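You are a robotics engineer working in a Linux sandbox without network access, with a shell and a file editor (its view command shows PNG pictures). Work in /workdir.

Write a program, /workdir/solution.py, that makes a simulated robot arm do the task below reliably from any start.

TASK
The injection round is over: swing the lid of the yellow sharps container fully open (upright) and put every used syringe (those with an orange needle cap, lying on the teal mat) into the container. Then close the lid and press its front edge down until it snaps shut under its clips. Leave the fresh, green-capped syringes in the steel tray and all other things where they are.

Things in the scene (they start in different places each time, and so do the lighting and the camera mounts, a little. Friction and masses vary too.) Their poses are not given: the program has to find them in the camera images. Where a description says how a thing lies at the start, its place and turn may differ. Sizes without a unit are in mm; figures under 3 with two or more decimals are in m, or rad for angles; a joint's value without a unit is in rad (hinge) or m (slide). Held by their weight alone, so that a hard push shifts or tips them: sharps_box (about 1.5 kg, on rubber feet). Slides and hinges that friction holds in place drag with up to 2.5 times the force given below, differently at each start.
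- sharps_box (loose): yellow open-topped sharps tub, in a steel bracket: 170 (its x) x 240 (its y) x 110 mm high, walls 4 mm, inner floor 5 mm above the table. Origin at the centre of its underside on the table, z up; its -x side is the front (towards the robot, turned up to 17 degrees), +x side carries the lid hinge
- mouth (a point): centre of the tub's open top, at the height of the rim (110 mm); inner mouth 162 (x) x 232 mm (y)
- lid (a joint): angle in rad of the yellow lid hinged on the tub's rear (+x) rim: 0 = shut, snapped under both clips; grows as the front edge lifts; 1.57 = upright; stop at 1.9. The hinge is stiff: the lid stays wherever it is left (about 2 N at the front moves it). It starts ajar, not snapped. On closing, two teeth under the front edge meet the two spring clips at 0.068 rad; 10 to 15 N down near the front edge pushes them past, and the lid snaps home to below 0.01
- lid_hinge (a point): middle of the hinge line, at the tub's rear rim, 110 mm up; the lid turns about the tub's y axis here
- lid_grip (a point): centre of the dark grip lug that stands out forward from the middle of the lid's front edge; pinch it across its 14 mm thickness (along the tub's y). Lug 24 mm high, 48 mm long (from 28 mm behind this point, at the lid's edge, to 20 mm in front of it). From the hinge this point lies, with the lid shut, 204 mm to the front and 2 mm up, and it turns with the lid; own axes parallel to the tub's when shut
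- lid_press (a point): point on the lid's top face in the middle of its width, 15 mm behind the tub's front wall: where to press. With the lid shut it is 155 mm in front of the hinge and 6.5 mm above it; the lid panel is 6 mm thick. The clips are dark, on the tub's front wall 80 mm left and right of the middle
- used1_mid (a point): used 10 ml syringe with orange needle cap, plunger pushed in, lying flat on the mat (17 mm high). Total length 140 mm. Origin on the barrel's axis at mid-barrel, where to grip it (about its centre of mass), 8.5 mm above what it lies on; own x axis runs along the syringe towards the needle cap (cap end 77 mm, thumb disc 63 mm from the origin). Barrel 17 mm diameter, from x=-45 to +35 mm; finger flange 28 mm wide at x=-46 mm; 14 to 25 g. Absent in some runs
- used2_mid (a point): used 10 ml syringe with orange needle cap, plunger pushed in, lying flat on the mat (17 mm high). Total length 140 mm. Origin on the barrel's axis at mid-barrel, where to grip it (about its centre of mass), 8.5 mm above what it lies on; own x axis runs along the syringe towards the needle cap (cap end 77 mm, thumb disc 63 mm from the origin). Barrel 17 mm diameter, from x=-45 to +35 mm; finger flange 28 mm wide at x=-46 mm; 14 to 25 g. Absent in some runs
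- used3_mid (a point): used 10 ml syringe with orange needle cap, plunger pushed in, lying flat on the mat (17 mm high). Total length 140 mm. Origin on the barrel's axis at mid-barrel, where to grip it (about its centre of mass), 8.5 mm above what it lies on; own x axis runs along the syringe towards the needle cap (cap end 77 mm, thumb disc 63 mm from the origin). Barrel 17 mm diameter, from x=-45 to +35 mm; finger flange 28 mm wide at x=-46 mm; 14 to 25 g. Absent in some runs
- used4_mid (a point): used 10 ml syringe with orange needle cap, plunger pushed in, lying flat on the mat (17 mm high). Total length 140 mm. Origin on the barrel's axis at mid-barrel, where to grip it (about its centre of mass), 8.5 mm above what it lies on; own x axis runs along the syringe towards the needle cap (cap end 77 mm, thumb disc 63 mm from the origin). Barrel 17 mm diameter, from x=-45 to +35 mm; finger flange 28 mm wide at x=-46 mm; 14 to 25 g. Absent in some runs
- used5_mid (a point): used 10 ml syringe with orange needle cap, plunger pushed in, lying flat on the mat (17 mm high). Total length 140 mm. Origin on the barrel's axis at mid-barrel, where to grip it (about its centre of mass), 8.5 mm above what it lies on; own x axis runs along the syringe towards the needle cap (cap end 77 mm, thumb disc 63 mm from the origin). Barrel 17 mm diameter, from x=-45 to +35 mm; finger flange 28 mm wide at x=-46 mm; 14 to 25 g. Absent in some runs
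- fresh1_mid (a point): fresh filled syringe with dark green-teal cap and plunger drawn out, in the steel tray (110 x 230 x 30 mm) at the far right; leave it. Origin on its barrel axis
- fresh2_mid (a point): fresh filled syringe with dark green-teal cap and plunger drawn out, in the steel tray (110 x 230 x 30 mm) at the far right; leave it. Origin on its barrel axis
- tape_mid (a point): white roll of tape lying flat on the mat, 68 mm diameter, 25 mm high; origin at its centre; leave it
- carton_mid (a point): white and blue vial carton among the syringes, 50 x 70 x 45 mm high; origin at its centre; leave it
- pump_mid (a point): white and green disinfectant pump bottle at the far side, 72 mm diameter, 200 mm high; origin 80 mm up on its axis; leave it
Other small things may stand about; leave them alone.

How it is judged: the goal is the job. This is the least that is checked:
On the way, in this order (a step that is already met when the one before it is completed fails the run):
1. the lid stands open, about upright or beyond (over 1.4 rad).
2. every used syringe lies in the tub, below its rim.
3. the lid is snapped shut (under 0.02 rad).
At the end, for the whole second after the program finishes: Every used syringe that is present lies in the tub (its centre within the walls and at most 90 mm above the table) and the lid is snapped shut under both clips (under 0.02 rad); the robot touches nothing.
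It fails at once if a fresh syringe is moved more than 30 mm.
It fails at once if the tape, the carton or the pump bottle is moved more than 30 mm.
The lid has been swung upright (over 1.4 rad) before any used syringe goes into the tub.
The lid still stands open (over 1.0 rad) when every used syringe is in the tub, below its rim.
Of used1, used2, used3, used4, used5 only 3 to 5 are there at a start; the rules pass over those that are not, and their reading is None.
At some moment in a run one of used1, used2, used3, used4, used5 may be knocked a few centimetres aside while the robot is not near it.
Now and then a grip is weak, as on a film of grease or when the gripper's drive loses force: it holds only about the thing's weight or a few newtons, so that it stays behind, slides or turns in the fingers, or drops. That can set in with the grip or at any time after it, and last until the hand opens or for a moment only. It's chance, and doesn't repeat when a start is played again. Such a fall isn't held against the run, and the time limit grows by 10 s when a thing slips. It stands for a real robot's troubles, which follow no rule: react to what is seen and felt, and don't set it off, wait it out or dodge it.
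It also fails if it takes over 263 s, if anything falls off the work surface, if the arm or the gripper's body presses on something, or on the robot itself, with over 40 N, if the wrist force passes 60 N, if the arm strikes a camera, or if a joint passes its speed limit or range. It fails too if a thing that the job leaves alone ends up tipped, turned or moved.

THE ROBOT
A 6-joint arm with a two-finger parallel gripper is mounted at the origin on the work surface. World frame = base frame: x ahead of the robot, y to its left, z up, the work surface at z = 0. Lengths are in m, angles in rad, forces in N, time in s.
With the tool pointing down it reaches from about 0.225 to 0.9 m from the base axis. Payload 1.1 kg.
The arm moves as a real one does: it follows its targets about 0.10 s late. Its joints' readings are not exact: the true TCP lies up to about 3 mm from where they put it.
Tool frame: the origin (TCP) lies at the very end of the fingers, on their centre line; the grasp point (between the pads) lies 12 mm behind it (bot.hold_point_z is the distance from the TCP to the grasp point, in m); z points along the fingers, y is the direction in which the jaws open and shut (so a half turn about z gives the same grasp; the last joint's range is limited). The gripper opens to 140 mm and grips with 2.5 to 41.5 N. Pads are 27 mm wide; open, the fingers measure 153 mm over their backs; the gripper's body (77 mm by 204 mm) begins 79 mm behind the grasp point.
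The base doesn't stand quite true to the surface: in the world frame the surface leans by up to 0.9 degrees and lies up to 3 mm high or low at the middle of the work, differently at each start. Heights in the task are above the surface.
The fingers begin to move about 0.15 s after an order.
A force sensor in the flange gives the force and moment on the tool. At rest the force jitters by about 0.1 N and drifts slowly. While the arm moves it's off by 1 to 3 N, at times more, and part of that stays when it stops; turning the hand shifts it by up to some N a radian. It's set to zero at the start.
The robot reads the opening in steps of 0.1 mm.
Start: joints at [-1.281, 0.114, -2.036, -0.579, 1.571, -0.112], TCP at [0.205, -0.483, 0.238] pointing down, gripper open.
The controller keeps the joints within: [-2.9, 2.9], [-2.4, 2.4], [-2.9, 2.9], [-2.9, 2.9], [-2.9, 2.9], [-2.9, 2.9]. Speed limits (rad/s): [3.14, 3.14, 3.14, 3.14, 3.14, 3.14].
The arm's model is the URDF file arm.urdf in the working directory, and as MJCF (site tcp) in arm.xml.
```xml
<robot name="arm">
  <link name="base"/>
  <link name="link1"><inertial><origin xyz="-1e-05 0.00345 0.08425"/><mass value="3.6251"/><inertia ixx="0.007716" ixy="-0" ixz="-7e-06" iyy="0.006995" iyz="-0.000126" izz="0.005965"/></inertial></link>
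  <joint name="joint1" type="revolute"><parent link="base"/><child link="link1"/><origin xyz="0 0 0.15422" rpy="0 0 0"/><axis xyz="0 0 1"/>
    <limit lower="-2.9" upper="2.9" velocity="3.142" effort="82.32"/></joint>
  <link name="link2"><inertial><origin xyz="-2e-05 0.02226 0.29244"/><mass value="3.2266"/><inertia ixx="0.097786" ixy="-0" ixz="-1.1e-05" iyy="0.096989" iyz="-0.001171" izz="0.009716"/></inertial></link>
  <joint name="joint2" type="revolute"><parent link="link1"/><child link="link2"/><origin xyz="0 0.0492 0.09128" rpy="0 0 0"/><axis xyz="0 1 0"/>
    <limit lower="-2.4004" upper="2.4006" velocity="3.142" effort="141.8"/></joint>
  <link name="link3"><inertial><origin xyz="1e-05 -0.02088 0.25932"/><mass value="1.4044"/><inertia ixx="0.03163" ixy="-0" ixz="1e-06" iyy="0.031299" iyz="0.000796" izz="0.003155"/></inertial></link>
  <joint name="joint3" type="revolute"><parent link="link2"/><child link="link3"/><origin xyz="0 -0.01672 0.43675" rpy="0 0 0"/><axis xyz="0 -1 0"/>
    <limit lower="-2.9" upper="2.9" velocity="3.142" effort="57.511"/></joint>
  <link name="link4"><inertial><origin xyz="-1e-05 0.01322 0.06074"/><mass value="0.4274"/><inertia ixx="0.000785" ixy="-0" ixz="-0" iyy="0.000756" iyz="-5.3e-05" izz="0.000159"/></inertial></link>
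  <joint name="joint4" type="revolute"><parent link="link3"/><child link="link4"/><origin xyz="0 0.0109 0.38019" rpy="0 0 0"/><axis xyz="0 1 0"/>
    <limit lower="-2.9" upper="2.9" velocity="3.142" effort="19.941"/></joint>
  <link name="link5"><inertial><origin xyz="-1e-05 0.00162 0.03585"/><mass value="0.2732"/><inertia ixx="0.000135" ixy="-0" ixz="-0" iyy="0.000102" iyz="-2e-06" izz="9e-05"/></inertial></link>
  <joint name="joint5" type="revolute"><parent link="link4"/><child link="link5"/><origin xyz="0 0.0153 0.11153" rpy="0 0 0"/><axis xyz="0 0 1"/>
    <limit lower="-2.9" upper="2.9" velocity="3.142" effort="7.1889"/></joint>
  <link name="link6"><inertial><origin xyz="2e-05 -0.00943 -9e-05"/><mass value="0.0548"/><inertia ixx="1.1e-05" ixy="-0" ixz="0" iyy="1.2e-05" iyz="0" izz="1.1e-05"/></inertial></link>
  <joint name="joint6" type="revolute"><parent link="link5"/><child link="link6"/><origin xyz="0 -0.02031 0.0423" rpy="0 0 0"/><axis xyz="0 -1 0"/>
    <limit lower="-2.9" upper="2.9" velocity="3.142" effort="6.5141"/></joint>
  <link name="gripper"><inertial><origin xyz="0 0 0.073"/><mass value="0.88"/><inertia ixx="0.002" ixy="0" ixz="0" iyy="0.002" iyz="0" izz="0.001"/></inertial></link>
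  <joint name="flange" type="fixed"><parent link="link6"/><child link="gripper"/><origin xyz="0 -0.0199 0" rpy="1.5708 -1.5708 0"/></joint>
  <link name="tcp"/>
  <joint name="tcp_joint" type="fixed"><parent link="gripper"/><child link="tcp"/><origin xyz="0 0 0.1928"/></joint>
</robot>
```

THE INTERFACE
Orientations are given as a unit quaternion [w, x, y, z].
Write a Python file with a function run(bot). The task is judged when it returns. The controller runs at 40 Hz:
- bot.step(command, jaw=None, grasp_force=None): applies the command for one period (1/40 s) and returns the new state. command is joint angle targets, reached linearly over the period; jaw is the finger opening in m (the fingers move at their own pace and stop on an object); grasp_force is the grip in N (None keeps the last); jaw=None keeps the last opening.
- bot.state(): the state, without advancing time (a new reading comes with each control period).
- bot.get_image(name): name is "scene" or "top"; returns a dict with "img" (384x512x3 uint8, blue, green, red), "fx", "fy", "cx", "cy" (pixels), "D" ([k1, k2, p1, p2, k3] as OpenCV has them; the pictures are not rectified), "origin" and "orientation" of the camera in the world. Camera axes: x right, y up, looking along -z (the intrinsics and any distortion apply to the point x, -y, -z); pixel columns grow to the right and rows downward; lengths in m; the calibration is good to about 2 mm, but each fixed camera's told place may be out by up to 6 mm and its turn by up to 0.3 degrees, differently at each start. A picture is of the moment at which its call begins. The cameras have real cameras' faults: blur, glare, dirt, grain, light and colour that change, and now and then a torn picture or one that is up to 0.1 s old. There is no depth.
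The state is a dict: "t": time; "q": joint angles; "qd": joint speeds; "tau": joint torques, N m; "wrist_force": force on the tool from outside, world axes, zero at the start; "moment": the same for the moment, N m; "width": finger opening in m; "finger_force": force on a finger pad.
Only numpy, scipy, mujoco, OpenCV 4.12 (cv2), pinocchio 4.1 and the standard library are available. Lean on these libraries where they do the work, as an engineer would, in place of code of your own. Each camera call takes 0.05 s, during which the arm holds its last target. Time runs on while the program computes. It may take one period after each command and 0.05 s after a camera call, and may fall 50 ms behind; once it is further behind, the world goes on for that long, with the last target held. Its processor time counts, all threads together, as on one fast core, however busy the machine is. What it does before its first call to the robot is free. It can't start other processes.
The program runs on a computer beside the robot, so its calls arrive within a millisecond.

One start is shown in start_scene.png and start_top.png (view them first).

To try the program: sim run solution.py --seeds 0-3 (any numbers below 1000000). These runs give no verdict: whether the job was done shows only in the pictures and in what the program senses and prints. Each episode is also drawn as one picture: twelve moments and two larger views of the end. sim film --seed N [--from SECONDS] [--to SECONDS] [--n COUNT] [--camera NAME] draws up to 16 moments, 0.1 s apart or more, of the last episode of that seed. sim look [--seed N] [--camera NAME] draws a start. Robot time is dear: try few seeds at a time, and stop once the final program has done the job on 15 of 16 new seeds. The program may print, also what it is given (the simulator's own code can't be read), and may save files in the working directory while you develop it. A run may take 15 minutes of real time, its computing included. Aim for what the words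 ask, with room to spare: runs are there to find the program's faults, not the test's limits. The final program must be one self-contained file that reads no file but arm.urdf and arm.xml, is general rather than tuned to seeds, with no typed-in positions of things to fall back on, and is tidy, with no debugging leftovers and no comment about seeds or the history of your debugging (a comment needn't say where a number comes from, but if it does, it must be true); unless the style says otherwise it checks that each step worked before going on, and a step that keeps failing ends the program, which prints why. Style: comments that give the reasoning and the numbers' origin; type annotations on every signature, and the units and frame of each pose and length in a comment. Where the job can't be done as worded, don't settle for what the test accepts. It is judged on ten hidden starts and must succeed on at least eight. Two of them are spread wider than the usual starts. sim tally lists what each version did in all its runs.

View /workdir/start_scene.png

View /workdir/start_top.png

```bash
cd /workdir; ls -la; cat arm.xml; cat arm.urdf | head -80; sim --help; nproc; python3 -V
```

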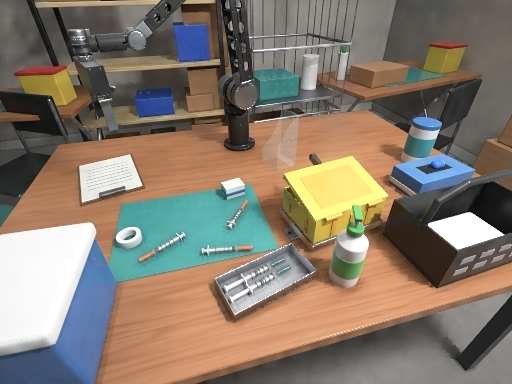

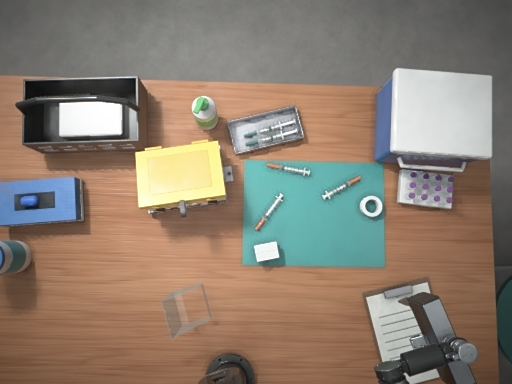

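```text
total 476
drwxr-xr-x  3 agent agent   4096 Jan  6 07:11 .
drwxr-xr-x 23 root  root    4096 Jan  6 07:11 ..
-rw-r--r--  1 agent agent   3032 Jan  1  1970 arm.urdf
-rw-r--r--  1 agent agent   2071 Jan  1  1970 arm.xml
drwxr-xr-x  2 agent agent   4096 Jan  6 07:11 pics
-rw-r--r--  1 agent agent 254633 Jan  1  1970 start_scene.png
-rw-r--r--  1 agent agent 208325 Jan  1  1970 start_top.png
<mujoco model="arm">
  <compiler angle="radian" eulerseq="XYZ"/>
  <worldbody>
    <body name="link1" pos="0 0 0.15422" euler="0 0 0">
      <joint name="joint1" axis="0 0 1" range="-2.9 2.9" armature="1.65"/>
      <inertial pos="-1e-05 0.00345 0.08425" mass="3.6251" fullinertia="0.007716 0.006995 0.005965 -0 -7e-06 -0.000126"/>
      <body name="link2" pos="0 0.0492 0.09128" euler="0 0 0">
        <joint name="joint2" axis="0 1 0" range="-2.4004 2.4006" armature="4.02"/>
        <inertial pos="-2e-05 0.02226 0.29244" mass="3.2266" fullinertia="0.097786 0.096989 0.009716 -0 -1.1e-05 -0.001171"/>
        <body name="link3" pos="0 -0.01672 0.43675" euler="0 0 0">
          <joint name="joint3" axis="0 -1 0" range="-2.9 2.9" armature="0.883"/>
          <inertial pos="1e-05 -0.02088 0.25932" mass="1.4044" fullinertia="0.03163 0.031299 0.003155 -0 1e-06 0.000796"/>
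          <body name="link4" pos="0 0.0109 0.38019" euler="0 0 0">
            <joint name="joint4" axis="0 1 0" range="-2.9 2.9" armature="0.167"/>
            <inertial pos="-1e-05 0.01322 0.06074" mass="0.4274" fullinertia="0.000785 0.000756 0.000159 -0 -0 -5.3e-05"/>
            <body name="link5" pos="0 0.0153 0.11153" euler="0 0 0">
              <joint name="joint5" axis="0 0 1" range="-2.9 2.9" armature="0.0232"/>
              <inertial pos="-1e-05 0.00162 0.03585" mass="0.2732" fullinertia="0.000135 0.000102 9e-05 -0 -0 -2e-06"/>
              <body name="link6" pos="0 -0.02031 0.0423" euler="0 0 0">
                <joint name="joint6" axis="0 -1 0" range="-2.9 2.9" armature="0.0136"/>
                <inertial pos="2e-05 -0.00943 -9e-05" mass="0.0548" fullinertia="1.1e-05 1.2e-05 1.1e-05 -0 0 0"/>
                <body name="gripper" pos="0 -0.0199 0" euler="1.5708 -1.5708 0">
                  <inertial pos="0 0 0.073" mass="0.88" diaginertia="0.002 0.002 0.001"/>
                  <site name="tcp" pos="0 0 0.1928"/>
                </body>
              </body>
            </body>
          </body>
        </body>
      </body>
    </body>
  </worldbody>
</mujoco><robot name="arm">
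  <link name="base"/>
  <link name="link1"><inertial><origin xyz="-1e-05 0.00345 0.08425"/><mass value="3.6251"/><inertia ixx="0.007716" ixy="-0" ixz="-7e-06" iyy="0.006995" iyz="-0.000126" izz="0.005965"/></inertial></link>
  <joint name="joint1" type="revolute"><parent link="base"/><child link="link1"/><origin xyz="0 0 0.15422" rpy="0 0 0"/><axis xyz="0 0 1"/>
    <limit lower="-2.9" upper="2.9" velocity="3.142" effort="82.32"/></joint>
  <link name="link2"><inertial><origin xyz="-2e-05 0.02226 0.29244"/><mass value="3.2266"/><inertia ixx="0.097786" ixy="-0" ixz="-1.1e-05" iyy="0.096989" iyz="-0.001171" izz="0.009716"/></inertial></link>
  <joint name="joint2" type="revolute"><parent link="link1"/><child link="link2"/><origin xyz="0 0.0492 0.09128" rpy="0 0 0"/><axis xyz="0 1 0"/>
    <limit lower="-2.4004" upper="2.4006" velocity="3.142" effort="141.8"/></joint>
  <link name="link3"><inertial><origin xyz="1e-05 -0.02088 0.25932"/><mass value="1.4044"/><inertia ixx="0.03163" ixy="-0" ixz="1e-06" iyy="0.031299" iyz="0.000796" izz="0.003155"/></inertial></link>
  <joint name="joint3" type="revolute"><parent link="link2"/><child link="link3"/><origin xyz="0 -0.01672 0.43675" rpy="0 0 0"/><axis xyz="0 -1 0"/>
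    <limit lower="-2.9" upper="2.9" velocity="3.142" effort="57.511"/></joint>
  <link name="link4"><inertial><origin xyz="-1e-05 0.01322 0.06074"/><mass value="0.4274"/><inertia ixx="0.000785" ixy="-0" ixz="-0" iyy="0.000756" iyz="-5.3e-05" izz="0.000159"/></inertial></link>
  <joint name="joint4" type="revolute"><parent link="link3"/><child link="link4"/><origin xyz="0 0.0109 0.38019" rpy="0 0 0"/><axis xyz="0 1 0"/>
    <limit lower="-2.9" upper="2.9" velocity="3.142" effort="19.941"/></joint>
  <link name="link5"><inertial><origin xyz="-1e-05 0.00162 0.03585"/><mass value="0.2732"/><inertia ixx="0.000135" ixy="-0" ixz="-0" iyy="0.000102" iyz="-2e-06" izz="9e-05"/></inertial></link>
  <joint name="joint5" type="revolute"><parent link="link4"/><child link="link5"/><origin xyz="0 0.0153 0.11153" rpy="0 0 0"/><axis xyz="0 0 1"/>
    <limit lower="-2.9" upper="2.9" velocity="3.142" effort="7.1889"/></joint>
  <link name="link6"><inertial><origin xyz="2e-05 -0.00943 -9e-05"/><mass value="0.0548"/><inertia ixx="1.1e-05" ixy="-0" ixz="0" iyy="1.2e-05" iyz="0" izz="1.1e-05"/></inertial></link>
  <joint name="joint6" type="revolute"><parent link="link5"/><child link="link6"/><origin xyz="0 -0.02031 0.0423" rpy="0 0 0"/><axis xyz="0 -1 0"/>
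    <limit lower="-2.9" upper="2.9" velocity="3.142" effort="6.5141"/></joint>
  <link name="gripper"><inertial><origin xyz="0 0 0.073"/><mass value="0.88"/><inertia ixx="0.002" ixy="0" ixz="0" iyy="0.002" iyz="0" izz="0.001"/></inertial></link>
  <joint name="flange" type="fixed"><parent link="link6"/><child link="gripper"/><origin xyz="0 -0.0199 0" rpy="1.5708 -1.5708 0"/></joint>
  <link name="tcp"/>
  <joint name="tcp_joint" type="fixed"><parent link="gripper"/><child link="tcp"/><origin xyz="0 0 0.1928"/></joint>
</robot>usage: sim [-h] {run,look,film,tally} ...

positional arguments:
  {run,look,film,tally}

options:
  -h, --help            show this help message and exit
4
Python 3.13.15
```

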